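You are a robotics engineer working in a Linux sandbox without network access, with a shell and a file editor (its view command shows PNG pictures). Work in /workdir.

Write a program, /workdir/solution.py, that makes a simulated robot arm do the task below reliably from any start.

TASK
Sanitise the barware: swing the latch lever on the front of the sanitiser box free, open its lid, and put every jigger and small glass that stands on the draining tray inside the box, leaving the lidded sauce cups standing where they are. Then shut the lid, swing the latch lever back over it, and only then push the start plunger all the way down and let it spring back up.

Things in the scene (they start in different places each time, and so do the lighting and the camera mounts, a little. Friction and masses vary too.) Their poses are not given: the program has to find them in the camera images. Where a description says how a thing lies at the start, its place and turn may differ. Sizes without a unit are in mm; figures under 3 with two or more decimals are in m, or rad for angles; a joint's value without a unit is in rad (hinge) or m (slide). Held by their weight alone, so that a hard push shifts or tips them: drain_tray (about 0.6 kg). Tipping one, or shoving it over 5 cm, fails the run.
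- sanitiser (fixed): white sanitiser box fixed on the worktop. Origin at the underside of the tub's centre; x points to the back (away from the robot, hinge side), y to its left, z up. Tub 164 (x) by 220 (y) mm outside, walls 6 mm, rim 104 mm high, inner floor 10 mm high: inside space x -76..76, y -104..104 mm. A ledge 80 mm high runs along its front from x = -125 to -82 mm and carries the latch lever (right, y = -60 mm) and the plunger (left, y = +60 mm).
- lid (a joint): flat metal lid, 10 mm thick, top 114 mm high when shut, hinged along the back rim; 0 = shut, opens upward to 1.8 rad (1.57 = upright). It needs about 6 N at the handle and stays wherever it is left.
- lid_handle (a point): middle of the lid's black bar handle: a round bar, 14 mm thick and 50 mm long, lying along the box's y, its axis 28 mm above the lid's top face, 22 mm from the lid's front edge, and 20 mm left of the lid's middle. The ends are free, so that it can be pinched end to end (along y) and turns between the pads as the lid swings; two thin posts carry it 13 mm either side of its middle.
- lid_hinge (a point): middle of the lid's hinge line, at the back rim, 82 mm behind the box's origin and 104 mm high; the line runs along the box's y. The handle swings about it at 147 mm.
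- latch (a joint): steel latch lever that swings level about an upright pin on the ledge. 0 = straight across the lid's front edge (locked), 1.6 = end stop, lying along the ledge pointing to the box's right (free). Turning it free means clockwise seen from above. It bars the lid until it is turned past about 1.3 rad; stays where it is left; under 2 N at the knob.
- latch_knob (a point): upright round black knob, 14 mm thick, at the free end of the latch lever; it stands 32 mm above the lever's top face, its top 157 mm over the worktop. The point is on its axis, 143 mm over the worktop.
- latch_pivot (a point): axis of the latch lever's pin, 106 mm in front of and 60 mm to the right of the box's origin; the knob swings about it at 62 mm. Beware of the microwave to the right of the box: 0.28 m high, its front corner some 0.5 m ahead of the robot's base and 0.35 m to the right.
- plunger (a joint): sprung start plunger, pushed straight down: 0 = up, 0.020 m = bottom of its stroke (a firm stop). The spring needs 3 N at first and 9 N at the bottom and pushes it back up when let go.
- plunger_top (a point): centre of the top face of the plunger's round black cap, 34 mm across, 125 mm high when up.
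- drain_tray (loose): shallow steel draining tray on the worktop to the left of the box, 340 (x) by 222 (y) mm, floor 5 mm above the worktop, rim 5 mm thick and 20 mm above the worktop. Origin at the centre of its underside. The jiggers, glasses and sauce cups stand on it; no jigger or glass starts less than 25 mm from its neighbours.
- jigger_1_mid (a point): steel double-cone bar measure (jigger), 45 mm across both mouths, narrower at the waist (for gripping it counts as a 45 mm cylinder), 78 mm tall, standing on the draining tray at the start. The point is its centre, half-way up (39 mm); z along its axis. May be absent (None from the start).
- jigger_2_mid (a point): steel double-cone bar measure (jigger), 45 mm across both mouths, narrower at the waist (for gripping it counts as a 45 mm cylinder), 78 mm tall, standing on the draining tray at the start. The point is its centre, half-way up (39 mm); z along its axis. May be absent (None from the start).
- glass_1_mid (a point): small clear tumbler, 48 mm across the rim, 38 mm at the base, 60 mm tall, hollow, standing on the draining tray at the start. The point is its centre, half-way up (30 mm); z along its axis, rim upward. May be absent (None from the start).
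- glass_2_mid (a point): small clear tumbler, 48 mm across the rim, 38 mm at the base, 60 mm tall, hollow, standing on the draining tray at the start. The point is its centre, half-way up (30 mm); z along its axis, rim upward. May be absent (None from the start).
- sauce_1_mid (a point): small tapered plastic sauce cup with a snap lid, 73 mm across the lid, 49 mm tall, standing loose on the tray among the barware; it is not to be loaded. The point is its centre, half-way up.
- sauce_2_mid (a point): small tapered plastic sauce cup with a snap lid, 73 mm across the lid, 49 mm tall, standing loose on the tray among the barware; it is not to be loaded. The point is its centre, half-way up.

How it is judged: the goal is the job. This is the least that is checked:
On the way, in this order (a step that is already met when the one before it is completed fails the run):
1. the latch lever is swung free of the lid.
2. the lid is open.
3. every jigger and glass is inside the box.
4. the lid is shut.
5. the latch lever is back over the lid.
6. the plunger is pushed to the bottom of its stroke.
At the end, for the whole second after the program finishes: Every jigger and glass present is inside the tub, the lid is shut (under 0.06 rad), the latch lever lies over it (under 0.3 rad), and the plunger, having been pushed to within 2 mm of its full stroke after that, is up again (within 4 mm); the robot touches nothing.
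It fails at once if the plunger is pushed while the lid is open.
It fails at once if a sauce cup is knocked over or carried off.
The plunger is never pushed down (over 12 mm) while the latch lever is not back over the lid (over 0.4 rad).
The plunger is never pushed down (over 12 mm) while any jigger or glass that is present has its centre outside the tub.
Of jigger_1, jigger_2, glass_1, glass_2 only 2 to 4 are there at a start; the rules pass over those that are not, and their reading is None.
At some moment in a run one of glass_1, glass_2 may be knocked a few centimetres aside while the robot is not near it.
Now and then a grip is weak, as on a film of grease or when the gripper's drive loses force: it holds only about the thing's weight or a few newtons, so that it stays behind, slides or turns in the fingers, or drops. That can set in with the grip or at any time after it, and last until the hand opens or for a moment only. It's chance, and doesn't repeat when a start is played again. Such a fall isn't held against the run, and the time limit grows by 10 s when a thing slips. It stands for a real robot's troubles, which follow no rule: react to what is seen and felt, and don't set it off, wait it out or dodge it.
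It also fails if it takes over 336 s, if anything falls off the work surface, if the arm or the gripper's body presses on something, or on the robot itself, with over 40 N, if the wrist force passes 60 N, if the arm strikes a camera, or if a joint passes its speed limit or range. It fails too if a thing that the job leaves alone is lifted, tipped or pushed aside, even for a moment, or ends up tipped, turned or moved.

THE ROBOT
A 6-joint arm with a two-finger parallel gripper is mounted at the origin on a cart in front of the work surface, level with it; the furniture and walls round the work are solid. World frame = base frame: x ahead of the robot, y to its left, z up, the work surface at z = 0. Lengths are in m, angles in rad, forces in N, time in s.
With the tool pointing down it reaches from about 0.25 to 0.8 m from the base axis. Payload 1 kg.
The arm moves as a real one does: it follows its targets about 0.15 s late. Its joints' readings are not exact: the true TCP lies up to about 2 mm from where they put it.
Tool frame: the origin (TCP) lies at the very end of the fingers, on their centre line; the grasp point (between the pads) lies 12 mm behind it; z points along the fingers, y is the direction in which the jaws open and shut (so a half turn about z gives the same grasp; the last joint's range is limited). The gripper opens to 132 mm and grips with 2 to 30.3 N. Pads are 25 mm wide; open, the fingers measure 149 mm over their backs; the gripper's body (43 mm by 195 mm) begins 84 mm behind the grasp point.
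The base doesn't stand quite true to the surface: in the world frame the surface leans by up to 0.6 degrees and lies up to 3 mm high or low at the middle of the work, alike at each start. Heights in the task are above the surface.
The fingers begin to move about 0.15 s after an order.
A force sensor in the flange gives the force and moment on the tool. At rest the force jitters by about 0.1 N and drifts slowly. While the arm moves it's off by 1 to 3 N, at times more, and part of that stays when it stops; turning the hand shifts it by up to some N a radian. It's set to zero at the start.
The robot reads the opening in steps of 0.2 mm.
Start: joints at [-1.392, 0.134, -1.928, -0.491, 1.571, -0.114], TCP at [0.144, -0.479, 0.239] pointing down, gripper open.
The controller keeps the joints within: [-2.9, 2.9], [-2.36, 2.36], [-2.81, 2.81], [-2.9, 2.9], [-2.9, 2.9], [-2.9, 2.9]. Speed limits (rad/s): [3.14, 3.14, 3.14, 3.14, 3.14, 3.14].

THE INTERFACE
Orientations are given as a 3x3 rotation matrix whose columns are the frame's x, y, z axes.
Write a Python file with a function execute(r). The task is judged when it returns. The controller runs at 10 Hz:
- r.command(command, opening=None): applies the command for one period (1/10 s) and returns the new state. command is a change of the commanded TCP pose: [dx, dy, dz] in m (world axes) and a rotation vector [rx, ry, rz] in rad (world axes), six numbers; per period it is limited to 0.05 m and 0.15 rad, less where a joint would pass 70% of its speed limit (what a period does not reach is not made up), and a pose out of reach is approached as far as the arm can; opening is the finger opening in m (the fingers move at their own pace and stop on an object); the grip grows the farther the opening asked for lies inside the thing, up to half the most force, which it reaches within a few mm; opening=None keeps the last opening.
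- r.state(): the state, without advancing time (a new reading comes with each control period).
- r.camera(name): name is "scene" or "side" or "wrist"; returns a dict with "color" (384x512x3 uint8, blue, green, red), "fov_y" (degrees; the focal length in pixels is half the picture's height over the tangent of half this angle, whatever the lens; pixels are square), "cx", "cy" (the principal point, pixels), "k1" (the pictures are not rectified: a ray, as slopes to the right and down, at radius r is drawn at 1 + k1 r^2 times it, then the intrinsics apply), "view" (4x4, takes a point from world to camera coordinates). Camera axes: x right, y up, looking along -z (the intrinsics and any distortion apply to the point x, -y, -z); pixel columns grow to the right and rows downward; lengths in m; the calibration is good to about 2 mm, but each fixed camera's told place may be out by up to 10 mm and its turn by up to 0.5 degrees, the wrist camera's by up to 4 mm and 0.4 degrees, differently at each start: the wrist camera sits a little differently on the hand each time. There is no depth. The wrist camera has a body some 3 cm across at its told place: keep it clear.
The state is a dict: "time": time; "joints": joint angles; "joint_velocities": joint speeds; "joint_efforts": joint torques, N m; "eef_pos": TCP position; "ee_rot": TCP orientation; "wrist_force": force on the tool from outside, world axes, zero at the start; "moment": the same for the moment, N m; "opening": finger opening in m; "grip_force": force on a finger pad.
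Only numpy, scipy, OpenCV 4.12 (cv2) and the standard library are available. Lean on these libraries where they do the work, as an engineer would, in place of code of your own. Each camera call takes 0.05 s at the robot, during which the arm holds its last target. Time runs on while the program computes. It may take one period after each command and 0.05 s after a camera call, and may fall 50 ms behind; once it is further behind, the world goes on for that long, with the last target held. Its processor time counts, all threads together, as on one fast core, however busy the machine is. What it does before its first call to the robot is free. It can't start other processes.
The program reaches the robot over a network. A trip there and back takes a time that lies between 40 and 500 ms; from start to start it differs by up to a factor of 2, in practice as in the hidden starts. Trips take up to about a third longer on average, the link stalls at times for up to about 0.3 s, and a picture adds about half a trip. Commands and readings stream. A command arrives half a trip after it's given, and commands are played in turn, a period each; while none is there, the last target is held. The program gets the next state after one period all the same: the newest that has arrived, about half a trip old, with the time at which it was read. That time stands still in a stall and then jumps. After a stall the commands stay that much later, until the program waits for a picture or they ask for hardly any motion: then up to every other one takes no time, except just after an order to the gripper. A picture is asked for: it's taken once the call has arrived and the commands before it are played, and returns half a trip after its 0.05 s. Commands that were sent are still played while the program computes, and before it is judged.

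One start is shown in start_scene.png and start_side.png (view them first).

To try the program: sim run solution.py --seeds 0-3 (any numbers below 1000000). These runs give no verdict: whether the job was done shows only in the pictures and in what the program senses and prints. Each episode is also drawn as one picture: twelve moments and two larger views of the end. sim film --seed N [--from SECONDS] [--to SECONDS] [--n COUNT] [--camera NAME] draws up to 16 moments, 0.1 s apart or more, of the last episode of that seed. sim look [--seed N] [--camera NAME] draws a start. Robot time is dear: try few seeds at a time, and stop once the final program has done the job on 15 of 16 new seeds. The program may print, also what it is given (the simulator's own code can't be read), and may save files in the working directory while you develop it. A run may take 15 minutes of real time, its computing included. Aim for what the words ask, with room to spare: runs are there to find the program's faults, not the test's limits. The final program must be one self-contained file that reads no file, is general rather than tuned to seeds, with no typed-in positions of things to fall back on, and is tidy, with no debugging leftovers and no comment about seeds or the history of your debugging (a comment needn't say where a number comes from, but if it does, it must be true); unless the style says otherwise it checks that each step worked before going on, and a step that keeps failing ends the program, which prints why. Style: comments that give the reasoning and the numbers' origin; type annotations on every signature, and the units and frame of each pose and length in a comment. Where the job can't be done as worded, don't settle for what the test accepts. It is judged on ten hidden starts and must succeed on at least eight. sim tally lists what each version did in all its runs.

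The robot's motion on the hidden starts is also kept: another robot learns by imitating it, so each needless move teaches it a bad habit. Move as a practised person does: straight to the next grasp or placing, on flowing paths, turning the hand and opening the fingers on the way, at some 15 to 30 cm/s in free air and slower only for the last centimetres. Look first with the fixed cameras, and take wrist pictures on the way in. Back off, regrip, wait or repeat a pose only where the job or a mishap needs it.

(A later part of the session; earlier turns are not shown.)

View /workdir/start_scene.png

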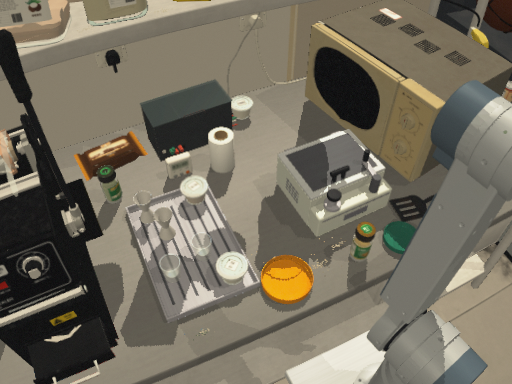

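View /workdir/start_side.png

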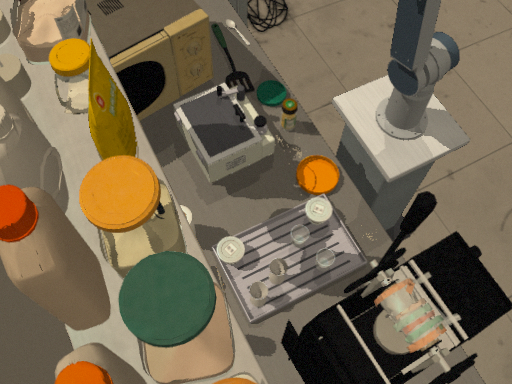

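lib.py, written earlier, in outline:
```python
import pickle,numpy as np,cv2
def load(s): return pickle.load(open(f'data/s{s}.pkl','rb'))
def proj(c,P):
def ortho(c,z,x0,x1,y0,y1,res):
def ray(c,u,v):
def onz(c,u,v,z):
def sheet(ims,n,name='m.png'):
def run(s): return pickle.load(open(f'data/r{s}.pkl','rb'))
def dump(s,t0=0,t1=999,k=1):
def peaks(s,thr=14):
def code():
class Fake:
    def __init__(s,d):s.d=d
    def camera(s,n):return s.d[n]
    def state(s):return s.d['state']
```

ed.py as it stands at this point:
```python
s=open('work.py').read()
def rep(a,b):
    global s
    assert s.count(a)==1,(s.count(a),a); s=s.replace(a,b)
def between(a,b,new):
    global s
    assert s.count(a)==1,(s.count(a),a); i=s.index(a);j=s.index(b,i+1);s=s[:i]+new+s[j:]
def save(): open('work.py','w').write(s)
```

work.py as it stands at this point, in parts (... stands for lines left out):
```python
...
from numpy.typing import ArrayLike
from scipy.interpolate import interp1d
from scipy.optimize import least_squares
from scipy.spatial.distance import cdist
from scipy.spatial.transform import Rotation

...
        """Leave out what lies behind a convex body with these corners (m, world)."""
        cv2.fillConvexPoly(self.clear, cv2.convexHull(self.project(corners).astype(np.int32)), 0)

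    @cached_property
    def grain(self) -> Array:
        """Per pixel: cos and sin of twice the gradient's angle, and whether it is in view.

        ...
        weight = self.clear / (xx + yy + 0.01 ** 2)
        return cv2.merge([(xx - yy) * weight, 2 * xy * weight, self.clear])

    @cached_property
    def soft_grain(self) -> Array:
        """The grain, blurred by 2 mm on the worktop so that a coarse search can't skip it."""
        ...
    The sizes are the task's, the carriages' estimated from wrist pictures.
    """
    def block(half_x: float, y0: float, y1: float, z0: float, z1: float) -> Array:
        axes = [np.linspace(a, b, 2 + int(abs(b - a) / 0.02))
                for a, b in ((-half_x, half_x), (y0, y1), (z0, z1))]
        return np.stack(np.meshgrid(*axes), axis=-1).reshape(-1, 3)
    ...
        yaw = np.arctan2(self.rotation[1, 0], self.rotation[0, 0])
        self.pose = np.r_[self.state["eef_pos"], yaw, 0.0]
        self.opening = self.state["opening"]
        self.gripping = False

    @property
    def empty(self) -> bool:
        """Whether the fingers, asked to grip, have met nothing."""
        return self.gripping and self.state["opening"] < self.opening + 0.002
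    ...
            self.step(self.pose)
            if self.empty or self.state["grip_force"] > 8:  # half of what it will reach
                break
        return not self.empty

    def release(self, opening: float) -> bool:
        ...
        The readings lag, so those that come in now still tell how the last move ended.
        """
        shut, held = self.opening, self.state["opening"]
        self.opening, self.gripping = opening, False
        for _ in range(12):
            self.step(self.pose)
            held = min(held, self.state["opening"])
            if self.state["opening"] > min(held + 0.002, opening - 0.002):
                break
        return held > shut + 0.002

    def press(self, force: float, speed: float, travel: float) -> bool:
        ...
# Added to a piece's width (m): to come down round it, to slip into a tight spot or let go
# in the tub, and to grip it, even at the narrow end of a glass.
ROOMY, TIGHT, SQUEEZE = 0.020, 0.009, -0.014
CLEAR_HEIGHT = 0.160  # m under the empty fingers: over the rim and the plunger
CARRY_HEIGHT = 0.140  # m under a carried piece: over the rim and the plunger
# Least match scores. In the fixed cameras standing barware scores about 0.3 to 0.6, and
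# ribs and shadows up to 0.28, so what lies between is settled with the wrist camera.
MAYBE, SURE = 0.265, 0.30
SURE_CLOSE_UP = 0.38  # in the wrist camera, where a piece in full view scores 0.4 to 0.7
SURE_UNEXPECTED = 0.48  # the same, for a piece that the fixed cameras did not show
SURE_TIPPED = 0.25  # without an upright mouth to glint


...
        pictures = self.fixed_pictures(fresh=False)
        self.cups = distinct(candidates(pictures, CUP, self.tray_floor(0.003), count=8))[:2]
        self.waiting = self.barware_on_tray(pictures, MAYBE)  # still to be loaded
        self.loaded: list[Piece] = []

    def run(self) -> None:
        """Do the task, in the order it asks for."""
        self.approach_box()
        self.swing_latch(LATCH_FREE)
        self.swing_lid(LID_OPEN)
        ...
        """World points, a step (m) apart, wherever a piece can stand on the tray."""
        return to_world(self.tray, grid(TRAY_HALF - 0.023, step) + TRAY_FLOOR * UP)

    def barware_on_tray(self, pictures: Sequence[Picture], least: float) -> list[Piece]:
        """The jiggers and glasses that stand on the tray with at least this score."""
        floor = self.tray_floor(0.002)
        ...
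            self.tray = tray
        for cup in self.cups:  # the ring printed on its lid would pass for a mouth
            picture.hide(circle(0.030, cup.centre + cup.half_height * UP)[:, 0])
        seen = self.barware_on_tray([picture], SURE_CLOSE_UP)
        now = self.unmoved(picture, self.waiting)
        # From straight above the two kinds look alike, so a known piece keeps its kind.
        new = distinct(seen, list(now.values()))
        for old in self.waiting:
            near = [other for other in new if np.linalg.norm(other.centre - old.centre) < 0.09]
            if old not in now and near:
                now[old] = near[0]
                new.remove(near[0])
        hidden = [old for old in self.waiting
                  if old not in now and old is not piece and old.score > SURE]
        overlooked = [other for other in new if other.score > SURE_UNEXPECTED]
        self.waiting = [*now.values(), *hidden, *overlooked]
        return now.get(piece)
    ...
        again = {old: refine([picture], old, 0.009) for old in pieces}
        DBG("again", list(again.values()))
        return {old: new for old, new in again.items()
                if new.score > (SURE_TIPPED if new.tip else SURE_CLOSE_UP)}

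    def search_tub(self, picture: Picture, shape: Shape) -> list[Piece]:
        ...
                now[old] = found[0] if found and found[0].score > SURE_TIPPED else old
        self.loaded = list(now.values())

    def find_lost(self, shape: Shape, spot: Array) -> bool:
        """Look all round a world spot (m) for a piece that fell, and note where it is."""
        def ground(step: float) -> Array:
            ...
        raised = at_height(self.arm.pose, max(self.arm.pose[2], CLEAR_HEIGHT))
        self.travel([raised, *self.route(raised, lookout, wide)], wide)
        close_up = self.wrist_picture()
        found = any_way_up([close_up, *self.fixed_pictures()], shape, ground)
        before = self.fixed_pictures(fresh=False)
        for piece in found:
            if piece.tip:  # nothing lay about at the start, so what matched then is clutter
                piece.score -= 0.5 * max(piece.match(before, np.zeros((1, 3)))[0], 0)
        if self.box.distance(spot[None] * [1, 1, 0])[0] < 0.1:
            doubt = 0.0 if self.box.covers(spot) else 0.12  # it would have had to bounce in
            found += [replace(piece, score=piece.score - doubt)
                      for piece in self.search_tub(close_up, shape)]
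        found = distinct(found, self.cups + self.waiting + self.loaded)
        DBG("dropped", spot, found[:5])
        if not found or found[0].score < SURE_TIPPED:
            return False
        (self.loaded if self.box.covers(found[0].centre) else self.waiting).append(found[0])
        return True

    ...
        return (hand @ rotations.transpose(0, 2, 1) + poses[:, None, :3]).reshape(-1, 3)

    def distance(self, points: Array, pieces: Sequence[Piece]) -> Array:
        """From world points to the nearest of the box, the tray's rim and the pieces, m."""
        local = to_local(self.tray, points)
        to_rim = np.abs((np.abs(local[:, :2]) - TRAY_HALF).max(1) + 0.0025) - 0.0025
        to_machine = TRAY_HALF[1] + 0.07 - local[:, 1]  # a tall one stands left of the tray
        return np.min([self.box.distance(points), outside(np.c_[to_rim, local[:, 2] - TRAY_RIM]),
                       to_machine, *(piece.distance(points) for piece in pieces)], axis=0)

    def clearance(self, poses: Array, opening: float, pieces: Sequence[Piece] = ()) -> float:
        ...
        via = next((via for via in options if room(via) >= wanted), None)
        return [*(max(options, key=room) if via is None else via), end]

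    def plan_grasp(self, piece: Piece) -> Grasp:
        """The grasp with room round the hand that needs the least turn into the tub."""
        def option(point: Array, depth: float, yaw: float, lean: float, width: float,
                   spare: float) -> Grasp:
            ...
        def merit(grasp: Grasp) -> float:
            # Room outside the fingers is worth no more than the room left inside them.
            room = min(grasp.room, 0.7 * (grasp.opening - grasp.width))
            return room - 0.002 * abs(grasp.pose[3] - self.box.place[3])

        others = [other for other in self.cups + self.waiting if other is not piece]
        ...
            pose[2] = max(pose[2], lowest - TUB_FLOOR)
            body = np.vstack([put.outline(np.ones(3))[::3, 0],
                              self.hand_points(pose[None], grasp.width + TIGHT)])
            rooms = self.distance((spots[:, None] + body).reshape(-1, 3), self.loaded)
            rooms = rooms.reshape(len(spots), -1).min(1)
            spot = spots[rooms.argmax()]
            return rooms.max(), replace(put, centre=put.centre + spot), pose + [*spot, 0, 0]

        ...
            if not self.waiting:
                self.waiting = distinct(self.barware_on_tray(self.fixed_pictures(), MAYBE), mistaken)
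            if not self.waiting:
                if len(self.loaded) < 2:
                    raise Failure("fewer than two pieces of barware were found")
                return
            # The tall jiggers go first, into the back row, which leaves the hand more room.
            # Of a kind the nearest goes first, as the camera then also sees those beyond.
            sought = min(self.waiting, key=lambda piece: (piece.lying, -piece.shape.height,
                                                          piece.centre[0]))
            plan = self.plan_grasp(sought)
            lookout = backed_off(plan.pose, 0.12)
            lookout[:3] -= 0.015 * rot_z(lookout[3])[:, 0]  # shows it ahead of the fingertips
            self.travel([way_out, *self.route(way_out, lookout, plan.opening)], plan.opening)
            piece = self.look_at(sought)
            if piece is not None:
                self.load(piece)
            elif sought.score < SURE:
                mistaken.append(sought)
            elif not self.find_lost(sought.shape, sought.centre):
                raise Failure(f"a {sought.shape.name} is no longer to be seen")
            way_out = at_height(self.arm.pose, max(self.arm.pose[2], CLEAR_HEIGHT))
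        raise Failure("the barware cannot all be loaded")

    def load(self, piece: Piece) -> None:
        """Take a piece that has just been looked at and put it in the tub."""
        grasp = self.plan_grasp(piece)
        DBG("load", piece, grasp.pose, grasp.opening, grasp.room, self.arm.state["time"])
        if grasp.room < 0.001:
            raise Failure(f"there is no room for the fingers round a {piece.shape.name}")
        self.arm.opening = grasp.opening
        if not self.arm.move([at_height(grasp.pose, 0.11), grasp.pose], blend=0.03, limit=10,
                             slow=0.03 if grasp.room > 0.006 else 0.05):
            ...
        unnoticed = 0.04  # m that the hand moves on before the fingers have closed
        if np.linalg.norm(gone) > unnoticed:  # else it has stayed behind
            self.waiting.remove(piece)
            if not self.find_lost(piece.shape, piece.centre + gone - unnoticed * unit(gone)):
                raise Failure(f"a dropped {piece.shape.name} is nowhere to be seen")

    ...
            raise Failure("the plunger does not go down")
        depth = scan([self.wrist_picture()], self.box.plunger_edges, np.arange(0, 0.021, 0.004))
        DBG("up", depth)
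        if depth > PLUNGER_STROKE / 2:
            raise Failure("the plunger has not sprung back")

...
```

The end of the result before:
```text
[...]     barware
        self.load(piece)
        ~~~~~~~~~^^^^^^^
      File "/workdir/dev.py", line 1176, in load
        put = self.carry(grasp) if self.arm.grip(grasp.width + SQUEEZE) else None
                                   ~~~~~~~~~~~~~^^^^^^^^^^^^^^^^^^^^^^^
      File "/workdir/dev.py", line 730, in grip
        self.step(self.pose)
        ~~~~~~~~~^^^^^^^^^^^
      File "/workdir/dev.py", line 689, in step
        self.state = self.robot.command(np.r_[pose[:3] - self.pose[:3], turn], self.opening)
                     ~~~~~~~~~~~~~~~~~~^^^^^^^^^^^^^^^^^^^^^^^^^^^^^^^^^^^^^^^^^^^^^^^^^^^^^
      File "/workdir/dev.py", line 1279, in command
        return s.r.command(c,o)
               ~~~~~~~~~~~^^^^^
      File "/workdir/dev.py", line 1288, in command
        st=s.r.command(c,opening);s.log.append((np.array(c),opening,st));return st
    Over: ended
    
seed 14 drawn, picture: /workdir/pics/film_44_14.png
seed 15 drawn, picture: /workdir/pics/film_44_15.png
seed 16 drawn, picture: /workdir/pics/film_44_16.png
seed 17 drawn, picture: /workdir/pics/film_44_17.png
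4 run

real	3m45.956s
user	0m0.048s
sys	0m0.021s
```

```bash
cd /workdir; python3 - <<'E'
from lib import *
dump(17,54,56);print();dump(14,83.5,86.5)
W=lambda s:[p[1]['color'] for p in run(s)[1] if p[0]=='wrist']
O=lambda s:[p[1]['color'] for p in run(s)[1][3:] if p[0]=='wrist' and p[2]['opening']>.12]
e=cv2.imread('pics/film_44_17.png')[675:]
sheet([W(17)[-1],cv2.resize(e[:,:600],(512,384)),cv2.resize(e[:,600:],(512,384)),O(14)[-1],O(16)[-1],W(14)[-1]],3)
E
```

View /workdir/m.png

```text
54.02 [419.  81.  93.] [414.2  56.3 131.6] [-0.2 -3.9  1.2] 0.0664 66.4 0.0
54.12 [419.  82.  71.] [416.   62.9 125.9] [-1.1 -3.6  0.9] 0.0664 66.4 0.0
54.23 [419.  82.  55.] [418.9  72.7 113.3] [-0.5 -3.3  1.6] 0.0664 66.4 0.0
54.33 [419.  82.  45.] [420.1  78.9  94.4] [ 0.5 -3.  -0.3] 0.0664 66.4 0.0
54.42 [419.  82.  39.] [419.4  81.   73.4] [ 0.5 -2.9 -0.3] 0.0664 66.4 0.0
54.51 [419.  82.  33.] [418.7  81.3  59.4] [-0.3 -4.   0.1] 0.0664 66.4 0.0
54.63 [419.  82.  28.] [418.5  81.4  46. ] [ 0.2 -3.7  0.1] 0.0664 66.4 0.0
54.72 [419.  82.  22.] [418.9  81.4  40.7] [-0.1 -3.6  0.5] 0.0664 66.4 0.0
54.83 [419.  82.  17.] [419.1  81.4  34.6] [-0.1 -3.8  0.7] 0.0664 66.4 0.0
54.92 [419.  82.  13.] [418.8  81.4  28.7] [ 0.1 -4.  -0.2] 0.0664 66.4 0.0
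55.03 [419.  82.  13.] [418.   81.4  22.1] [-0.5 -4.3  0.2] 0.0324 66.4 0.0

83.54 [ 532. -176.   83.] [ 527.9 -152.1  148. ] [0.9 0.6 0. ] 0.046 57.3 15.1
83.66 [ 532. -176.   68.] [ 530.6 -170.8  127.6] [ 0.8 -0.7  0. ] 0.046 57.3 15.1
83.75 [ 532. -176.   59.] [ 533.4 -175.8  109.8] [-3.5  5.8 20.4] 0.046 58.9 15.2
83.86 [ 533. -176.  104.] [ 535.1 -173.4   89.5] [-5.2 26.1 12. ] 0.046 68.1 15.0
83.95 [ 533. -176.  108.] [ 532.4 -174.3   73.1] [-2.1  7.7  4.8] 0.046 64.2 14.7
84.05 [ 533. -176.  118.] [ 528.3 -177.7   71.4] [ 11.8 -17.4 -24.6] 0.046 50.0 15.2
84.12 [ 528. -178.   74.] [ 530.3 -179.    89.5] [ 1.  -3.  -1.9] 0.046 46.8 1.2
84.25 [ 528. -178.   74.] [ 532.8 -179.5  111. ] [0.6 0.2 0.6] 0.069 46.1 0.0
84.35 [ 528. -178.   74.] [ 534.7 -180.4  108.7] [0.6 0.4 3.7] 0.069 45.9 0.0
84.42 [ 528. -178.   74.] [ 532.4 -180.    90.7] [ 0.5  0.6 -0.6] 0.069 45.9 0.0
84.47 [ 528. -178.   74.] [ 530.4 -179.3   82.7] [ 0.3  0.1 -0.4] 0.069 46.8 0.0
84.47 [ 528. -178.   74.] [ 530.4 -179.3   82.7] [ 0.3  0.1 -0.4] 0.069 46.8 0.0
84.75 [ 528. -178.   74.] [ 529.6 -179.1   77.1] [1.2 0.2 0.8] 0.069 68.8 0.0
84.84 [ 528. -178.   78.] [ 529.2 -178.9   76.2] [0.5 0.1 0.2] 0.069 69.0 0.0
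84.96 [ 528. -178.   88.] [ 528.8 -178.6   75.3] [ 0.8 -0.2  0.3] 0.069 69.0 0.0
85.04 [ 528. -178.  104.] [ 528.7 -178.6   75.1] [ 1.  -0.2  0.3] 0.069 69.0 0.0
85.13 [ 528. -177.  127.] [ 528.  -178.2   74.9] [ 1.1 -0.  -0.1] 0.069 69.0 0.0
85.25 [ 526. -170.  152.] [ 527.5 -177.9   82.8] [ 1.7  0.2 -1.5] 0.069 69.0 0.0
85.33 [ 519. -154.  170.] [ 527.8 -178.1   95. ] [ 1.   0.2 -0.5] 0.13 69.0 0.0
85.44 [ 511. -133.  181.] [ 527.6 -178.   116.1] [ 1.2  0.7 -0.9] 0.13 69.0 0.0
85.54 [ 503. -112.  190.] [ 525.9 -175.3  139.8] [ 0.8 -0.8 -0.1] 0.13 69.0 0.0
85.65 [496. -94. 199.] [ 521.1 -162.7  162.5] [ 2.2 -1.5  0.9] 0.13 74.3 0.0
85.75 [490. -81. 205.] [ 514.  -144.1  176.5] [ 1.5 -0.3  1.1] 0.13 95.2 0.0
85.84 [487. -73. 209.] [ 506.7 -125.   185.9] [ 0.7  0.1 -1. ] 0.13 116.9 0.0
85.95 [486. -70. 210.] [ 498.9 -104.4  195.8] [ 1.2  0.5 -0.3] 0.13 128.6 0.0
```

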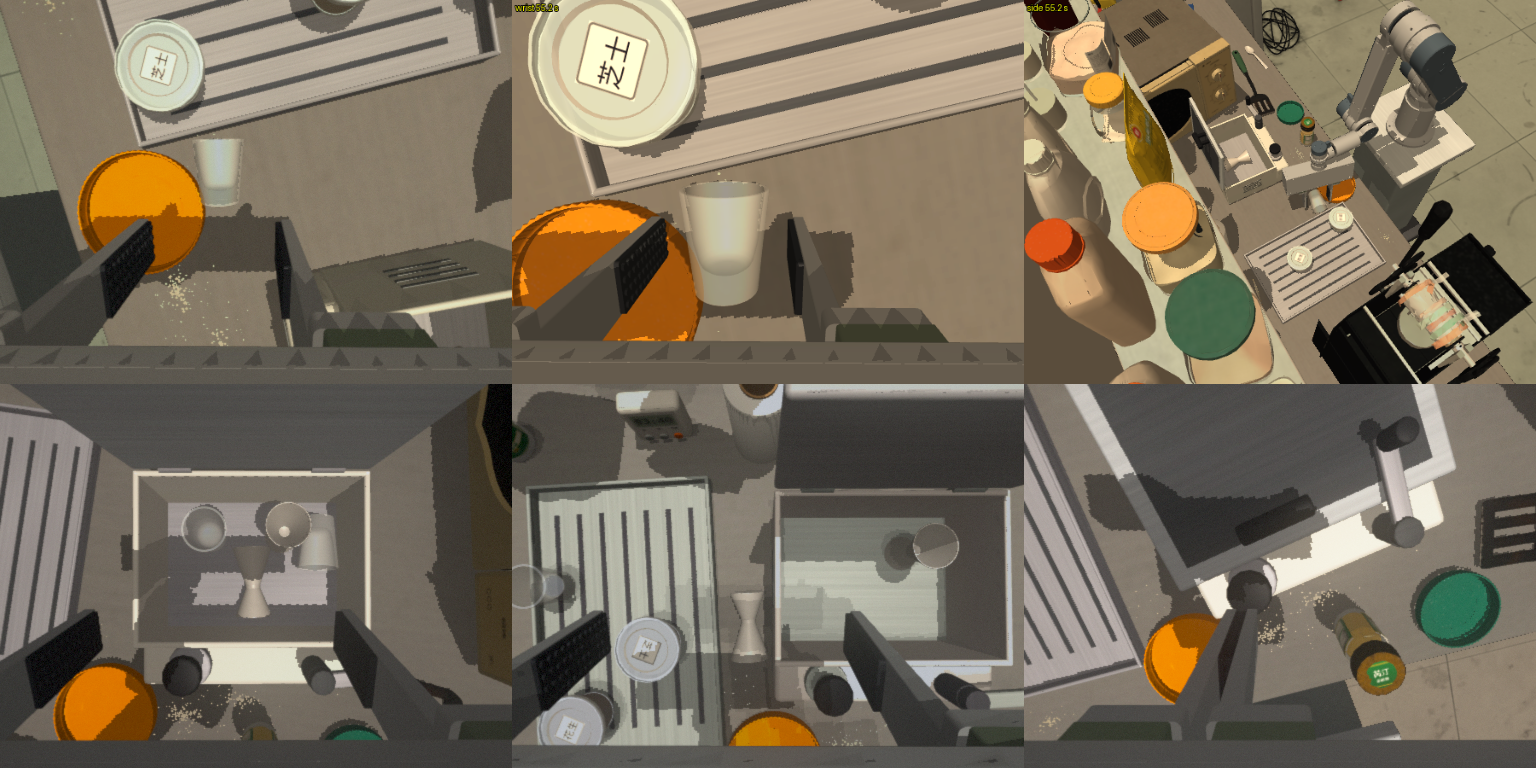

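```bash
cd /workdir; python3 - <<'E'
from ed import *
rep("from scipy.spatial.distance","from scipy.spatial import KDTree\nfrom scipy.spatial.distance")
rep("2 + int(abs(b - a) / 0.02)","3 + int(abs(b - a) / 0.028)")
rep('''        self.loaded: list[Piece] = []
''','''        self.loaded: list[Piece] = []
        # So many must end up in the tub: those seen beyond doubt, and by the task two or more.
        self.expected = max(2, sum(piece.score > SURE_ANYWHERE for piece in self.waiting))
        self.clutter = self.find_clutter(pictures)
''')
rep("    def barware_on_tray(",'''    def find_clutter(self, pictures: Sequence[Picture]) -> KDTree:
        """World x, y (m) of the coloured things round the tray, where a piece may roll to.

        Worktop, tray and box are all greyish, so both pictures being vivid means clutter.
        """
        points = self.tray[:3] + grid(0.4, 0.005) + 0.015 * UP
        vivid = np.ones(len(points), bool)
        for picture in pictures:
            colours = sample(picture.colour, picture.project(points[None]))[0]
            vivid &= np.ptp(colours, axis=1) > 0.5 * colours.max(1) + 10
        return KDTree(points[vivid, :2])

    def barware_on_tray(''')
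rep('''the tray's rim and the pieces, m."""''','''the tray's rim, clutter and pieces, m."""''')
rep('''                       to_machine, *(piece''','''                       to_machine, outside(np.c_[to_clutter, points[:, 2] - 0.04]),
                       *(piece''')
rep('''        return np.min([self.box.distance(points), outside''','''        to_clutter = self.clutter.query(points[:, :2], distance_upper_bound=0.03)[0] - 0.004
        return np.min([self.box.distance(points), outside''')
between("            rooms = self.distance((spots","            spot = spots",'''            points = (spots[:, None] + body).reshape(-1, 3)
            local = to_local(self.box.place, points)  # all must be within the walls or above
            within = np.maximum((TUB_HALF - np.abs(local[:, :2])).min(1), local[:, 2] - TUB_RIM)
            rooms = np.minimum(self.distance(points, self.loaded), within)
            rooms = rooms.reshape(len(spots), -1).min(1)
''')
between("SURE_CLOSE_UP = ","SURE_UNEXPECTED =","SURE_ANYWHERE = 0.34  # for a piece that has moved; in the wrist camera most score 0.4 to 0.7\n")
rep("SURE_UNEXPECTED = 0.48  # the same, for","SURE_UNEXPECTED = 0.48  # for")
rep("SURE_TIPPED = 0.25","SURE_TIPPED = 0.27")
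rep("[picture], SURE_CLOSE_UP)","[picture], SURE_ANYWHERE)");rep("else SURE_CLOSE_UP)","else SURE)")
between("        for old in self.waiting:\n            near","        overlooked =",'''        # A new sighting is a glass or the sought piece, moved; likeliest one whose old
        # place is in plain view and empty.
        movable = [old for old in self.waiting
                   if old not in now and (old.shape is GLASS or old is piece)]
        for old in sorted(movable, key=lambda old: not picture.shows(old.centre)):
            near = [other for other in new if np.linalg.norm(other.centre - old.centre) < 0.09]
            if near:
                now[old] = near[0]
                new.remove(near[0])
        hidden = [old for old in self.waiting
                  if old not in now and old is not piece and old.score >= SURE]
''')
rep('''    @cached_property
    def grain(''','''    def shows(self, point: Array) -> bool:
        """Whether a world point (m) is in the picture and not behind the hand."""
        return bool(sample(self.clear, self.project(point[None, None]))[0, 0] > 0.5)

    @cached_property
    def grain(''')
between("    def find_lost(","            on_tray =",'''    def find_lost(self, lost: Piece, spot: Array) -> bool:
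        """Look for a piece that was carried as far as a world spot (m); note where it is.

        It may have fallen anywhere on that way, and rolled on.
        """
        def ground(step: float) -> Array:
            half = (spot - lost.centre)[:2] / 2
            points = [*(spot[:2] - half), self.tray[2]] + grid(np.abs(half) + 0.18, step)
''')
rep("self.fixed_pictures()], shape, ground)","self.fixed_pictures()], lost.shape, ground)");rep("search_tub(close_up, shape)","search_tub(close_up, lost.shape)")
rep("else 0.12  # it would","else 0.2  # it would")
rep("        (self.loaded if self.box.covers(found[0].centre) else self.waiting).append(found[0])","        piece = replace(found[0], score=max(found[0].score, SURE))  # it is known to exist\n        (self.loaded if self.box.covers(piece.centre) else self.waiting).append(piece)")
rep("self.find_lost(piece.shape, piece","self.find_lost(piece, piece")
rep('''                if len(self.loaded) < 2:
                    raise Failure("fewer than two pieces of barware were found")''','''                if len(self.loaded) < self.expected:
                    raise Failure("some of the barware cannot be found")''')
between("            sought = min(","            lookout = backed",'''            self.waiting.sort(key=lambda piece: (piece.lying, -piece.shape.height, piece.centre[0]))
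            plans = (self.plan_grasp(piece, self.box.place[3]) for piece in self.waiting)
            plan = next((plan for plan in plans if plan.room > LEAST_ROOM), None)
            if plan is None:
                raise Failure("there is no room for the fingers round the barware that is left")
            sought = plan.piece
''')
between("            elif sought.score < SURE:","            way_out = at_height",'''            elif sought.score < SURE or not self.find_lost(sought, sought.centre):
                mistaken.append(sought)
''')
rep("grasp = self.plan_grasp(piece)","grasp = self.plan_grasp(piece, self.arm.pose[3])")
between("        if grasp.room < 0.001:","        self.arm.opening = grasp.opening","        if grasp.room <= LEAST_ROOM:\n            return\n")
rep('''def plan_grasp(self, piece: Piece) -> Grasp:
        """The grasp with room round the hand that needs the least turn into the tub."""''','''def plan_grasp(self, piece: Piece, handy_yaw: float) -> Grasp:
        """The grasp with room round the hand that is turned least from a world yaw (rad)."""''')
rep("abs(grasp.pose[3] - self.box.place[3])","abs(grasp.pose[3] - handy_yaw)")
rep("CLEAR_HEIGHT = ","LEAST_ROOM = 0.0015  # m round the fingers: about what the wrist camera is good to\nCLEAR_HEIGHT = ")
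rep('''        self.gripping = False

''','''        self.gripping = False
        self.gripped = 0.0  # m, the opening when the pads last came to bear

''')
rep("        return not self.empty","        self.gripped = self.state[\"opening\"]\n        return not self.empty")
rep("        self.opening, self.gripping = opening, False\n","        pried_open = held > self.gripped + 0.005\n        self.opening, self.gripping = opening, False\n")
rep("return held > shut + 0.002","return held > shut + 0.002 and not pried_open")
rep("if depth > PLUNGER_STROKE / 2:","if depth > 0.012:  # seen from above, its height is good to several mm only")
save()
from lib import *;import time
m=code();m.DBG=lambda*a:0
for s in (14,17,25):
    j,f,P=job(m,s);d=j.clutter.data;L=m.to_local(j.tray,np.c_[d,0*d[:,0]]);print(len(d),'on tray',np.all(abs(L[:,:2])<m.TRAY_HALF,1).sum(),'tub',j.box.covers(np.c_[d,0*d[:,0]]).sum())
    if s==17:print(j.plan_grasp(m.Piece(m.GLASS,np.array([.419,.08,.022]),np.pi/2,1.34),0))
W=lambda x,y,z:m.to_world(j.box.place,[x,y,z])
g=j.waiting[0]
for x,y in[(-.038,-.05),(-.038,-.02),(-.038,0),(-.038,.01),(-.02,0),(-.05,.0),(0,0),(-.015,-.02)]:
    j.loaded=[m.Piece(m.JIGGER,W(.034,-.05,.049)),m.Piece(m.JIGGER,W(.034,.05,.049)),m.Piece(m.GLASS,W(x,y,.04))];m.DBG=print;t=time.time();j.plan_slot(j.plan_grasp(g,0));print(x,y,round(time.time()-t,2))
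m.DBG=lambda*a:0;o=[]
for s in range(20):
    j=m.Job(Fake(load(s)));d=np.c_[j.clutter.data,0*j.clutter.data[:,0]];o.append((int(np.all(abs(m.to_local(j.tray,d)[:,:2])<m.TRAY_HALF,1).sum()+j.box.covers(d).sum()),int(j.expected),len(j.waiting)))
print(o)
E
grep -v 'DBG(' work.py > solution.py; awk 'length>100{print FILENAME":"NR": "length}' solution.py; sed -n '/^# -* the job/,$p' solution.py
```

```text
457 on tray 2 tub 0
472 on tray 0 tub 0
Grasp(piece=g0.00@419,80/t1.6 h1.34, pose=array([0.42  , 0.0844, 0.012 , 1.34  , 0.42  ]), width=0.0464, opening=0.0554, room=-0.0026053163319632593)
466 on tray 0 tub 0
-0.038 -0.05 0.1
-0.038 -0.02 0.09
slot 0.004518628650212159 [-0.03  0.06  0.04] [ 0.5394 -0.1035  0.0403  0.7517  0.14  ]
-0.038 0 1.64
slot 0.007799999999999946 [-0.042 -0.06   0.04 ] [ 0.5224 -0.2249  0.0403 -0.0483  0.14  ]
-0.038 0.01 1.81
slot 0.006126479636452464 [-0.03   0.054  0.04 ] [ 0.539  -0.1135  0.0403 -0.8483  0.14  ]
-0.02 0 1.76
slot 0.007094669247466417 [-0.018 -0.06   0.04 ] [ 0.5464 -0.226   0.0403 -0.0483  0.14  ]
-0.05 0.0 1.82
slot 0.00817847577494446 [-0.042  0.054  0.04 ] [ 0.5279 -0.111   0.0403 -0.0483  0.14  ]
0 0 2.18
-0.015 -0.02 0.16
[(0, 4, 4), (0, 2, 3), (0, 3, 4), (0, 4, 4), (0, 2, 2), (0, 3, 3), (0, 2, 4), (0, 4, 4), (0, 2, 4), (0, 3, 4), (0, 3, 3), (0, 2, 2), (0, 3, 4), (0, 3, 3), (0, 4, 4), (0, 3, 3), (0, 3, 3), (0, 2, 2), (0, 4, 4), (0, 2, 3)]
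solution.py:1171: 101
# ---------------------------------------------------------------- the job

TRIES = 4
LATCH_FREE, LATCH_LOCKED = 1.52, 0.04  # rad, just short of the stops
LID_OPEN = 1.5  # rad; further back the camera would near the shelf behind the box
# The camera stands 7 cm out from the fingers. Leaning the hand brings it back over them,
# clear of the microwave at the latch, the shelf at the handle, and the open lid in the tub.
BOX_LEAN, BACK_ROW_LEAN, FRONT_ROW_LEAN = 0.46, 0.42, 0.14  # rad
# Openings (m): 9 mm or more to spare on each side, and well inside the thing.
KNOB_OPEN, KNOB_SHUT = 0.044, 0.006
HANDLE_OPEN, HANDLE_SHUT = 0.070, 0.042
# Added to a piece's width (m): to come down round it, to slip into a tight spot or let go
# in the tub, and to grip it, even at the narrow end of a glass.
ROOMY, TIGHT, SQUEEZE = 0.020, 0.009, -0.014
LEAST_ROOM = 0.0015  # m round the fingers: about what the wrist camera is good to
CLEAR_HEIGHT = 0.160  # m under the empty fingers: over the rim and the plunger
CARRY_HEIGHT = 0.140  # m under a carried piece: over the rim and the plunger
# Least match scores. In the fixed cameras standing barware scores about 0.3 to 0.6, and
# ribs and shadows up to 0.28, so what lies between is settled with the wrist camera.
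MAYBE, SURE = 0.265, 0.30
SURE_ANYWHERE = 0.34  # for a piece that has moved; in the wrist camera most score 0.4 to 0.7
SURE_UNEXPECTED = 0.48  # for a piece that the fixed cameras did not show
SURE_TIPPED = 0.27  # without an upright mouth to glint


@dataclass
class Grasp:
    """A way to take hold of a piece."""

    piece: Piece
    pose: Array
    width: float  # m of the piece between the pads
    opening: float  # m on the way down
    room: float = 0.0  # m between the hand and anything else


class Job:
    """The scene as far as it is known, and the steps of the task."""

    def __init__(self, robot: Any) -> None:
        self.fixed = [FixedCamera(robot, name) for name in ("scene", "side")]
        self.wrist = WristCamera(robot)
        self.arm = Arm(robot)
        self.box = Box(np.mean([camera.box for camera in self.fixed], 0))
        self.tray = np.mean([camera.tray for camera in self.fixed], 0)  # a place
        pictures = self.fixed_pictures(fresh=False)
        self.cups = distinct(candidates(pictures, CUP, self.tray_floor(0.003), count=8))[:2]
        self.waiting = self.barware_on_tray(pictures, MAYBE)  # still to be loaded
        self.loaded: list[Piece] = []
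        # So many must end up in the tub: those seen beyond doubt, and by the task two or more.
        self.expected = max(2, sum(piece.score > SURE_ANYWHERE for piece in self.waiting))
        self.clutter = self.find_clutter(pictures)

    def run(self) -> None:
        """Do the task, in the order it asks for."""
        self.approach_box()
        self.swing_latch(LATCH_FREE)
        self.swing_lid(LID_OPEN)
        self.load_barware()
        self.swing_lid(0.0)
        self.swing_latch(LATCH_LOCKED)
        self.push_plunger()

    # ------------------------------------------------------------ looking

    def fixed_pictures(self, fresh: bool = True) -> list[Picture]:
        """The fixed cameras' pictures, of now or of the start, in line with box and tray."""
        return [camera.picture(self.box.place, self.tray, fresh) for camera in self.fixed]

    def wrist_picture(self) -> Picture:
        """A picture from where the hand is now."""
        return self.wrist.take(self.arm.opening)

    def tray_floor(self, step: float) -> Array:
        """World points, a step (m) apart, wherever a piece can stand on the tray."""
        return to_world(self.tray, grid(TRAY_HALF - 0.023, step) + TRAY_FLOOR * UP)

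    def find_clutter(self, pictures: Sequence[Picture]) -> KDTree:
        """World x, y (m) of the coloured things round the tray, where a piece may roll to.

        Worktop, tray and box are all greyish, so both pictures being vivid means clutter.
        """
        points = self.tray[:3] + grid(0.4, 0.005) + 0.015 * UP
        vivid = np.ones(len(points), bool)
        for picture in pictures:
            colours = sample(picture.colour, picture.project(points[None]))[0]
            vivid &= np.ptp(colours, axis=1) > 0.5 * colours.max(1) + 10
        return KDTree(points[vivid, :2])

    def barware_on_tray(self, pictures: Sequence[Picture], least: float) -> list[Piece]:
        """The jiggers and glasses that stand on the tray with at least this score."""
        floor = self.tray_floor(0.002)
        found = candidates(pictures, JIGGER, floor) + candidates(pictures, GLASS, floor)
        found = distinct([piece for piece in found if piece.score > least], self.cups)
        return found[:4]  # there are no more than that

    def look_at(self, piece: Piece) -> Piece | None:
        """Update the waiting pieces from a wrist picture; the piece as it is now, if seen.

        The whole tray is searched, as a glass may have been knocked aside, and maybe
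        next to the piece.
        """
        picture = self.wrist_picture()
        tray, share = fit_place(picture, RIB_EDGES, self.tray, 0.002, (6, 2))
        if share > 0.5 and np.linalg.norm(tray - self.tray) < 0.02:
            self.tray = tray
        for cup in self.cups:  # the ring printed on its lid would pass for a mouth
            picture.hide(circle(0.030, cup.centre + cup.half_height * UP)[:, 0])
        seen = self.barware_on_tray([picture], SURE_ANYWHERE)
        now = self.unmoved(picture, self.waiting)
        # From straight above the two kinds look alike, so a known piece keeps its kind.
        new = distinct(seen, list(now.values()))
        # A new sighting is a glass or the sought piece, moved; likeliest one whose old
        # place is in plain view and empty.
        movable = [old for old in self.waiting
                   if old not in now and (old.shape is GLASS or old is piece)]
        for old in sorted(movable, key=lambda old: not picture.shows(old.centre)):
            near = [other for other in new if np.linalg.norm(other.centre - old.centre) < 0.09]
            if near:
                now[old] = near[0]
                new.remove(near[0])
        hidden = [old for old in self.waiting
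                  if old not in now and old is not piece and old.score >= SURE]
        overlooked = [other for other in new if other.score > SURE_UNEXPECTED]
        self.waiting = [*now.values(), *hidden, *overlooked]
        return now.get(piece)

    def unmoved(self, picture: Picture, pieces: Iterable[Piece]) -> dict[Piece, Piece]:
        """Those pieces that a close-up shows about where they were, each as measured anew."""
        again = {old: refine([picture], old, 0.009) for old in pieces}
        return {old: new for old, new in again.items()
                if new.score > (SURE_TIPPED if new.tip else SURE)}

    def search_tub(self, picture: Picture, shape: Shape) -> list[Piece]:
        """Matches of a shape in the tub, whose own edges would pass for a lying piece's sides."""
        corners = np.array([[1, 1, 1], [1, -1, 1], [-1, -1, 1], [-1, 1, 1]])
        floor, mouth = (picture.project(to_world(self.box.place, corners * [*TUB_HALF, z]))
                        .round().astype(np.int32) for z in (TUB_FLOOR, TUB_RIM))
        plain = cv2.fillConvexPoly(np.zeros_like(picture.clear), mouth, 1)
        cv2.polylines(plain, [floor, mouth, *np.stack([floor, mouth], axis=1)], True, 0, 7)
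        inside = copy(picture)
        inside.grain, inside.soft_grain = (grain * np.dstack([plain, plain, np.ones_like(plain)])
                                           for grain in (picture.grain, picture.soft_grain))
        return [piece for piece in any_way_up([inside], shape, self.box.floor)
                if self.box.distance(piece.outline(picture.eye)[:, 0]).min() > -0.002]

    def look_in_tub(self, picture: Picture) -> None:
        """Update the loaded pieces, which may have been knocked aside or over."""
        now = self.unmoved(picture, self.loaded)
        for old in self.loaded:
            if old not in now:
                found = distinct(self.search_tub(picture, old.shape), [*now.values()])
                now[old] = found[0] if found and found[0].score > SURE_TIPPED else old
        self.loaded = list(now.values())

    def find_lost(self, lost: Piece, spot: Array) -> bool:
        """Look for a piece that was carried as far as a world spot (m); note where it is.

        It may have fallen anywhere on that way, and rolled on.
        """
        def ground(step: float) -> Array:
            half = (spot - lost.centre)[:2] / 2
            points = [*(spot[:2] - half), self.tray[2]] + grid(np.abs(half) + 0.18, step)
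            on_tray = np.all(np.abs(to_local(self.tray, points)[:, :2]) < TRAY_HALF, axis=1)
            points[on_tray, 2] += TRAY_FLOOR
            return points[(self.box.distance(points) > 0.015) & ~self.box.covers(points)]

        wide = 0.13  # m of opening: fingers out of the picture
        over = to_world(self.box.place, [0, 0.02, 0]) if self.box.covers(spot) else spot
        lookout = np.r_[over[0] - 0.05, over[1], 0.21, self.box.place[3], 0.25]
        while self.clearance(lookout[None], wide) < 0.02 and lookout[0] > over[0] - 0.2:
            lookout[0] -= 0.02
        raised = at_height(self.arm.pose, max(self.arm.pose[2], CLEAR_HEIGHT))
        self.travel([raised, *self.route(raised, lookout, wide)], wide)
        close_up = self.wrist_picture()
        found = any_way_up([close_up, *self.fixed_pictures()], lost.shape, ground)
        before = self.fixed_pictures(fresh=False)
        for piece in found:
            if piece.tip:  # nothing lay about at the start, so what matched then is clutter
                piece.score -= 0.5 * max(piece.match(before, np.zeros((1, 3)))[0], 0)
        if self.box.distance(spot[None] * [1, 1, 0])[0] < 0.1:
            doubt = 0.0 if self.box.covers(spot) else 0.2  # it would have had to bounce in
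            found += [replace(piece, score=piece.score - doubt)
                      for piece in self.search_tub(close_up, lost.shape)]
        found = distinct(found, self.cups + self.waiting + self.loaded)
        if not found or found[0].score < SURE_TIPPED:
            return False
        piece = replace(found[0], score=max(found[0].score, SURE))  # it is known to exist
        (self.loaded if self.box.covers(piece.centre) else self.waiting).append(piece)
        return True

    # ------------------------------------------------------------ planning

    def hand_points(self, poses: Array, opening: float) -> Array:
        """World points (m) that fill the hand, its camera and the wrist at each of the poses."""
        camera = self.wrist.position + 0.018 * np.vstack([np.eye(3), -np.eye(3)])
        wrist = circle(0.04, -0.22 * UP, 0.04)[:, 0]  # the arm's last link, roughly
        hand = np.vstack([*hand_blocks(opening), camera, wrist])
        rotations = hand_rotation(poses[:, 3], poses[:, 4])
        return (hand @ rotations.transpose(0, 2, 1) + poses[:, None, :3]).reshape(-1, 3)

    def distance(self, points: Array, pieces: Sequence[Piece]) -> Array:
        """From world points to the nearest of the box, the tray's rim, clutter and pieces, m."""
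        local = to_local(self.tray, points)
        to_rim = np.abs((np.abs(local[:, :2]) - TRAY_HALF).max(1) + 0.0025) - 0.0025
        to_machine = TRAY_HALF[1] + 0.07 - local[:, 1]  # a tall one stands left of the tray
        to_clutter = self.clutter.query(points[:, :2], distance_upper_bound=0.03)[0] - 0.004
        return np.min([self.box.distance(points), outside(np.c_[to_rim, local[:, 2] - TRAY_RIM]),
                       to_machine, outside(np.c_[to_clutter, points[:, 2] - 0.04]),
                       *(piece.distance(points) for piece in pieces)], axis=0)

    def clearance(self, poses: Array, opening: float, pieces: Sequence[Piece] = ()) -> float:
        """The hand's least distance (m) to anything, over the poses, at an opening (m)."""
        return float(self.distance(self.hand_points(poses, opening), pieces).min())

    def route(self, start: Array, end: Array, opening: float) -> list[Array]:
        """The poses that lead from start to end: straight, or by one bend round the lid."""
        def room(via: list[Array]) -> float:
            path = rounded(np.array([start, *via, end]) * POSE_SCALE, 0.04) / POSE_SCALE
            return self.clearance(np.vstack([np.linspace(path[0], path[1], 12), path[1:-1:3],
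                                             np.linspace(path[-2], path[-1], 12)]), opening)

        bends = to_world(self.box.place, grid((0.06, 0.09), 0.03) + [0.0, 0.19, 0.0])
        legs = cdist(bends[:, :2], [start[:2], end[:2]])
        options = [[]] + [[np.r_[bends[k, :2], max(start[2], end[2]),
                                 start[3:] + (end - start)[3:] * legs[k, 0] / legs[k].sum()]]
                          for k in np.argsort(legs.sum(1))]
        wanted = min(0.02, self.clearance(np.array([start, end]), opening) - 0.002)
        via = next((via for via in options if room(via) >= wanted), None)
        return [*(max(options, key=room) if via is None else via), end]

    def plan_grasp(self, piece: Piece, handy_yaw: float) -> Grasp:
        """The grasp with room round the hand that is turned least from a world yaw (rad)."""
        def option(point: Array, depth: float, yaw: float, lean: float, width: float,
                   spare: float) -> Grasp:
            pose = hand_pose(point, yaw, lean, depth)
            descent = np.linspace(pose, at_height(pose, 0.19), 4)
            return Grasp(piece, pose, width, width + spare,
                         self.clearance(descent, width + spare, others))

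        def merit(grasp: Grasp) -> float:
            # Room outside the fingers is worth no more than the room left inside them.
            room = min(grasp.room, 0.7 * (grasp.opening - grasp.width))
            return room - 0.002 * abs(grasp.pose[3] - handy_yaw)
< truncated lines 264-268 >
...in the pads.
            point = piece.centre + (piece.half_height - 0.010) * UP
            lean = BACK_ROW_LEAN if len(self.loaded) < 2 else FRONT_ROW_LEAN
            return max((option(point, 0.020, self.box.place[3] + turn, lean, across, spare)
                        for turn in np.arange(-1.65, 1.66, 0.15) for spare in (ROOMY, TIGHT)),
                       key=merit)
        # Round its middle or, where it has rolled up against something, end to end.
        options = []
        for quarter in range(4):
            yaw = np.angle(np.exp(1j * (piece.heading + quarter * np.pi / 2)))
            if abs(yaw) < 2.2:  # within the last joint's range
                options += [option(piece.centre + shift * rot_z(yaw)[:, 0], 0.011, yaw, lean,
                                   piece.shape.height if quarter % 2 else across, spare)
                            for shift in (0, -0.007, 0.007) for spare in (ROOMY, TIGHT)
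                            for lean in (FRONT_ROW_LEAN, BACK_ROW_LEAN)]
        return max(options, key=lambda grasp: merit(grasp) + 0.004 * (grasp.width == across))

    def plan_slot(self, grasp: Grasp) -> tuple[Piece, Array]:
        """Where in the tub the grasped piece goes, and the pose that puts it there.

        Two rows of two leave room for the fingers, the back row first. If something has
        shifted into the way, the roomiest spot and turn are taken instead.
        """
        def roomiest(spots: Array, turn: float) -> tuple[float, Piece, Array]:
            swing = self.box.place[3] + turn - yaw
            put = replace(piece, centre=piece.half_height * UP, heading=piece.heading + swing)
            tcp = put.centre + rot_z(swing) @ (grasp.pose[:3] - piece.centre)
            pose = np.r_[tcp, yaw + swing, lean]
            # The finger carriages reach over the side walls and must stay above them.
            lowest = TUB_RIM + 0.006 - 0.081 * np.cos(lean) + 0.016 * np.sin(lean)
            pose[2] = max(pose[2], lowest - TUB_FLOOR)
            body = np.vstack([put.outline(np.ones(3))[::3, 0],
                              self.hand_points(pose[None], grasp.width + TIGHT)])
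            points = (spots[:, None] + body).reshape(-1, 3)
            local = to_local(self.box.place, points)  # all must be within the walls or above
            within = np.maximum((TUB_HALF - np.abs(local[:, :2])).min(1), local[:, 2] - TUB_RIM)
            rooms = np.minimum(self.distance(points, self.loaded), within)
            rooms = rooms.reshape(len(spots), -1).min(1)
            spot = spots[rooms.argmax()]
            return rooms.max(), replace(put, centre=put.centre + spot), pose + [*spot, 0, 0]

        piece, (yaw, lean) = grasp.piece, grasp.pose[3:]
        front = -0.030 if piece.lying else -0.038  # m, box x
        row = 0.034 if np.isclose(lean, BACK_ROW_LEAN) else front
        for side in (-0.05, 0.05):
            room, put, pose = roomiest(to_world(self.box.place, [[row, side, TUB_FLOOR]]), 0.0)
            if room > 0.005:
                return put, pose
        options = (roomiest(self.box.floor(0.006), turn) for turn in (0, 0.4, -0.4, 0.8, -0.8))
        room, put, pose = max(options, key=lambda option: min(option[0], 0.006))
        return put, pose

    def knob_pose(self, latch: float) -> Array:
        """The pose that holds the knob at a latch angle (rad).

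        The hand turns with the lever, so that the knob doesn't roll out of the pads, and
        0.38 rad ahead of it, which keeps both ends of its body away from the microwave.
        """
        knob = self.box.knob(latch, KNOB_TOP - 0.009)
        return hand_pose(knob, self.box.place[3] - latch - 0.38, BOX_LEAN, 0.012)

    def handle_pose(self, lid: float) -> Array:
        """The pose that pinches the handle end to end at a lid angle (rad)."""
        return hand_pose(self.box.handle(lid), self.box.place[3], BOX_LEAN, 0.015)

    # ------------------------------------------------------------ acting

    def travel(self, poses: Sequence[Array], opening: float | None = None) -> None:
        """Move through what ought to be free air, going to the opening (m) on the way."""
        if not self.arm.move(poses, opening=opening):
            raise Failure("the hand ran into something")

    def reach(self, grasp: Array, opening: float) -> bool:
        """Rise from where the hand is and slide, at an opening (m), onto knob or handle."""
        # The handle of an open lid is behind it, so the way there leads over its edge.
        over_lid = self.box.lid > 1.0
        entry = backed_off(grasp, 0.075 if over_lid else 0.055)
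        raised = at_height(self.arm.pose, max(self.arm.pose[2], entry[2]))
        if over_lid:
            raised[4] = BOX_LEAN
        return self.arm.move([raised, entry, grasp], slow=0.02, blend=0.03, limit=15,
                             opening=opening)

    def approach_box(self) -> None:
        """Come in over the latch and measure the box and the latch's angle from there."""
        self.arm.opening = HANDLE_OPEN  # wide enough to show the lever between the fingers
        self.travel([backed_off(self.knob_pose(0.15), 0.1)])
        picture = self.wrist_picture()
        self.box.place, share = fit_place(picture, PANEL_EDGES, rough := self.box.place, 0.004,
                                          (20, 6, 2))
        if share < 0.5:
            raise Failure("the wrist camera does not show the lid")
        # What the fixed cameras got wrong about the box, they got wrong about the rest.
        error = np.r_[self.box.place[:2] - rough[:2], 0.0]
        self.tray[:3] += error
        for piece in self.cups + self.waiting:
            piece.centre += error
        self.box.latch = scan([picture], self.box.latch_edges, np.arange(0, 1.62, 0.04))

    def swing_latch(self, goal: float) -> None:
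        """Turn the latch to the goal (rad). It is there if the knob stayed in the fingers."""
        for _ in range(TRIES):
            arc = [self.knob_pose(angle) for angle in np.linspace(self.box.latch, goal, 16)]
            swung = (self.reach(arc[0], KNOB_OPEN) and self.arm.grip(KNOB_SHUT)
                     and self.arm.move(arc[1:], speed=0.17))
            if self.arm.release(KNOB_OPEN) and swung:
                self.box.latch = goal
                return
            print("The latch did not follow; looking at it again.")
            self.arm.opening = HANDLE_OPEN
            self.travel([backed_off(self.arm.pose, 0.08)])
            self.box.latch = scan([self.wrist_picture(), *self.fixed_pictures()],
                                  self.box.latch_edges, np.arange(0, 1.62, 0.04))
            if abs(self.box.latch - goal) < 0.08:
                return
        raise Failure("the latch cannot be turned")

    def swing_lid(self, goal: float) -> None:
        """Swing the lid to the goal (rad).

        It is open if the handle stayed in the fingers. To be shut it is pressed home and
        then looked at, since a gap of a few mm would stop the latch.
        """
        for _ in range(TRIES):
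            arc = [self.handle_pose(angle) for angle in np.linspace(self.box.lid, goal, 16)]
            reached = self.reach(arc[0], HANDLE_OPEN)
            rest = self.arm.state["wrist_force"][2]
            # Faster than this the arm strays from the arc and drags the pads over the handle.
            swung = reached and self.arm.grip(HANDLE_SHUT) and self.arm.move(arc[1:], speed=0.11)
            if swung and goal == 0:
                self.arm.press(rest + 7.0, speed=0.005, travel=0.012)
            held = self.arm.release(HANDLE_OPEN) and swung
            if held and goal > 0:
                self.box.lid = goal
            elif held:
                self.box.lid = scan([self.wrist_picture()], self.box.lid_edges,
                                    np.arange(0, 0.2, 0.02))
            else:
                print("The lid did not follow; looking at it again.")
                self.travel([backed_off(self.arm.pose, 0.07)])
                self.box.lid = scan([self.wrist_picture(), *self.fixed_pictures()],
                                    self.box.lid_edges, np.arange(0, 1.8, 0.02))
            self.box.lid = max(self.box.lid, 0.0)
            if abs(self.box.lid - goal) < (0.04 if goal else 0.015):
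                return
        raise Failure("the lid cannot be " + ("opened" if goal else "shut"))

    def load_barware(self) -> None:
        """Load piece after piece until the cameras show no more on the tray."""
        over_lid = 0.295  # m, world: the fingertips clear the open lid's edge by 2 cm
        way_out = backed_off(self.arm.pose, max(over_lid - self.arm.pose[2], 0) / np.cos(BOX_LEAN))
        mistaken: list[Piece] = []
        for _ in range(4 * TRIES):
            if not self.waiting:
                self.waiting = distinct(self.barware_on_tray(self.fixed_pictures(), MAYBE), mistaken)
            if not self.waiting:
                if len(self.loaded) < self.expected:
                    raise Failure("some of the barware cannot be found")
                return
            # The tall jiggers go first, into the back row, which leaves the hand more room.
            # Of a kind the nearest goes first, as the camera then also sees those beyond.
            self.waiting.sort(key=lambda piece: (piece.lying, -piece.shape.height, piece.centre[0]))
            plans = (self.plan_grasp(piece, self.box.place[3]) for piece in self.waiting)
            plan = next((plan for plan in plans if plan.room > LEAST_ROOM), None)
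            if plan is None:
                raise Failure("there is no room for the fingers round the barware that is left")
            sought = plan.piece
            lookout = backed_off(plan.pose, 0.12)
            lookout[:3] -= 0.015 * rot_z(lookout[3])[:, 0]  # shows it ahead of the fingertips
            self.travel([way_out, *self.route(way_out, lookout, plan.opening)], plan.opening)
            piece = self.look_at(sought)
            if piece is not None:
                self.load(piece)
            elif sought.score < SURE or not self.find_lost(sought, sought.centre):
                mistaken.append(sought)
            way_out = at_height(self.arm.pose, max(self.arm.pose[2], CLEAR_HEIGHT))
        raise Failure("the barware cannot all be loaded")

    def load(self, piece: Piece) -> None:
        """Take a piece that has just been looked at and put it in the tub."""
        grasp = self.plan_grasp(piece, self.arm.pose[3])
        if grasp.room <= LEAST_ROOM:
            return
        self.arm.opening = grasp.opening
        if not self.arm.move([at_height(grasp.pose, 0.11), grasp.pose], blend=0.03, limit=10,
                             slow=0.03 if grasp.room > 0.006 else 0.05):
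            print(f"The fingers met something beside a {piece.shape.name}; looking again.")
            return
        put = self.carry(grasp) if self.arm.grip(grasp.width + SQUEEZE) else None
        gone = (self.arm.state["eef_pos"] - grasp.pose[:3]) * [1, 1, 0]
        if self.arm.release(grasp.width + TIGHT) and put is not None:
            self.waiting.remove(piece)
            self.loaded.append(put)
            return
        print(f"A {piece.shape.name} slipped; looking for it.")
        unnoticed = 0.04  # m that the hand moves on before the fingers have closed
        if np.linalg.norm(gone) > unnoticed:  # else it has stayed behind
            self.waiting.remove(piece)
            if not self.find_lost(piece, piece.centre + gone - unnoticed * unit(gone)):
                raise Failure(f"a dropped {piece.shape.name} is nowhere to be seen")

    def carry(self, grasp: Grasp) -> Piece | None:
        """Bring the gripped piece down in the tub; the piece as it is there, None if lost."""
        def over(goal: Array) -> list[Array]:
            lifted = at_height(self.arm.pose, height)
            return [lifted, *self.route(lifted, at_height(goal, height), grasp.width)]

        piece = grasp.piece
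        height = grasp.pose[2] + CARRY_HEIGHT - (piece.centre[2] - piece.half_height)
        # Glasses get knocked about and lying things roll; standing jiggers stay put.
        unsure = any(other.shape is GLASS or other.lying for other in self.loaded)
        for _ in range(TRIES):
            if unsure:
                # From over the left wall the piece in the hand hides nothing of the tub.
                beside = to_world(self.box.place, [-0.02, 0.125, 0])
                lookout = np.r_[beside, self.box.place[3], grasp.pose[4]]
                if not self.arm.move(over(lookout), blend=0.05):
                    return None
                self.look_in_tub(self.wrist.take(grasp.width))
            put, slot = self.plan_slot(grasp)
            if self.arm.move([*over(slot), slot], slow=0.015, blend=0.05, limit=15):
                return put
            if self.arm.empty:
                return None
            if np.linalg.norm(self.arm.state["eef_pos"] - slot[:3]) < 0.025:
                return put  # it had slid down in the fingers and met the floor early
            print(f"The {piece.shape.name} met something on its way in; looking again.")
            unsure = True
        raise Failure("there is no room in the tub")

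    def push_plunger(self) -> None:
        """Push the plunger onto its stop with the shut fingertips, and let it come back."""
        cap = np.r_[to_world(self.box.place, PLUNGER_TOP), self.arm.pose[3], 0.0]
        above = at_height(cap, KNOB_TOP + 0.03)
        give = 0.003  # m; the arm yields about 4 mm to the spring's full force
        for _ in range(TRIES):
            rest = self.arm.state["wrist_force"][2]
            self.arm.move([at_height(self.arm.pose, above[2]), above,
                           at_height(cap, cap[2] - PLUNGER_STROKE - give)],
                          slow=PLUNGER_STROKE + 0.008, blend=0.025, opening=0.0)
            # The spring gives 9 N at most, so more than that is the stop. There each mm
            # adds some 16 N, and it takes half a second to notice and turn round.
            stopped = self.arm.press(rest + 12.0, speed=0.002, travel=0.010)
            depth = cap[2] - self.arm.state["eef_pos"][2]
            self.travel([above])
            if stopped and depth > PLUNGER_STROKE - 0.005:
                break
        else:
            raise Failure("the plunger does not go down")
        depth = scan([self.wrist_picture()], self.box.plunger_edges, np.arange(0, 0.021, 0.004))
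        if depth > 0.012:  # seen from above, its height is good to several mm only
            raise Failure("the plunger has not sprung back")


def execute(r: Any) -> None:
    """Do the task with the robot r, or say why it had to be given up."""
    cv2.setNumThreads(1)  # processor time counts over all threads
    try:
        job = Job(r)
        job.run()
        print(f"Done: {len(job.loaded)} pieces loaded, the lid latched, the plunger pushed.")
    except Failure as failure:
        print(f"Stopped: {failure}.")
```

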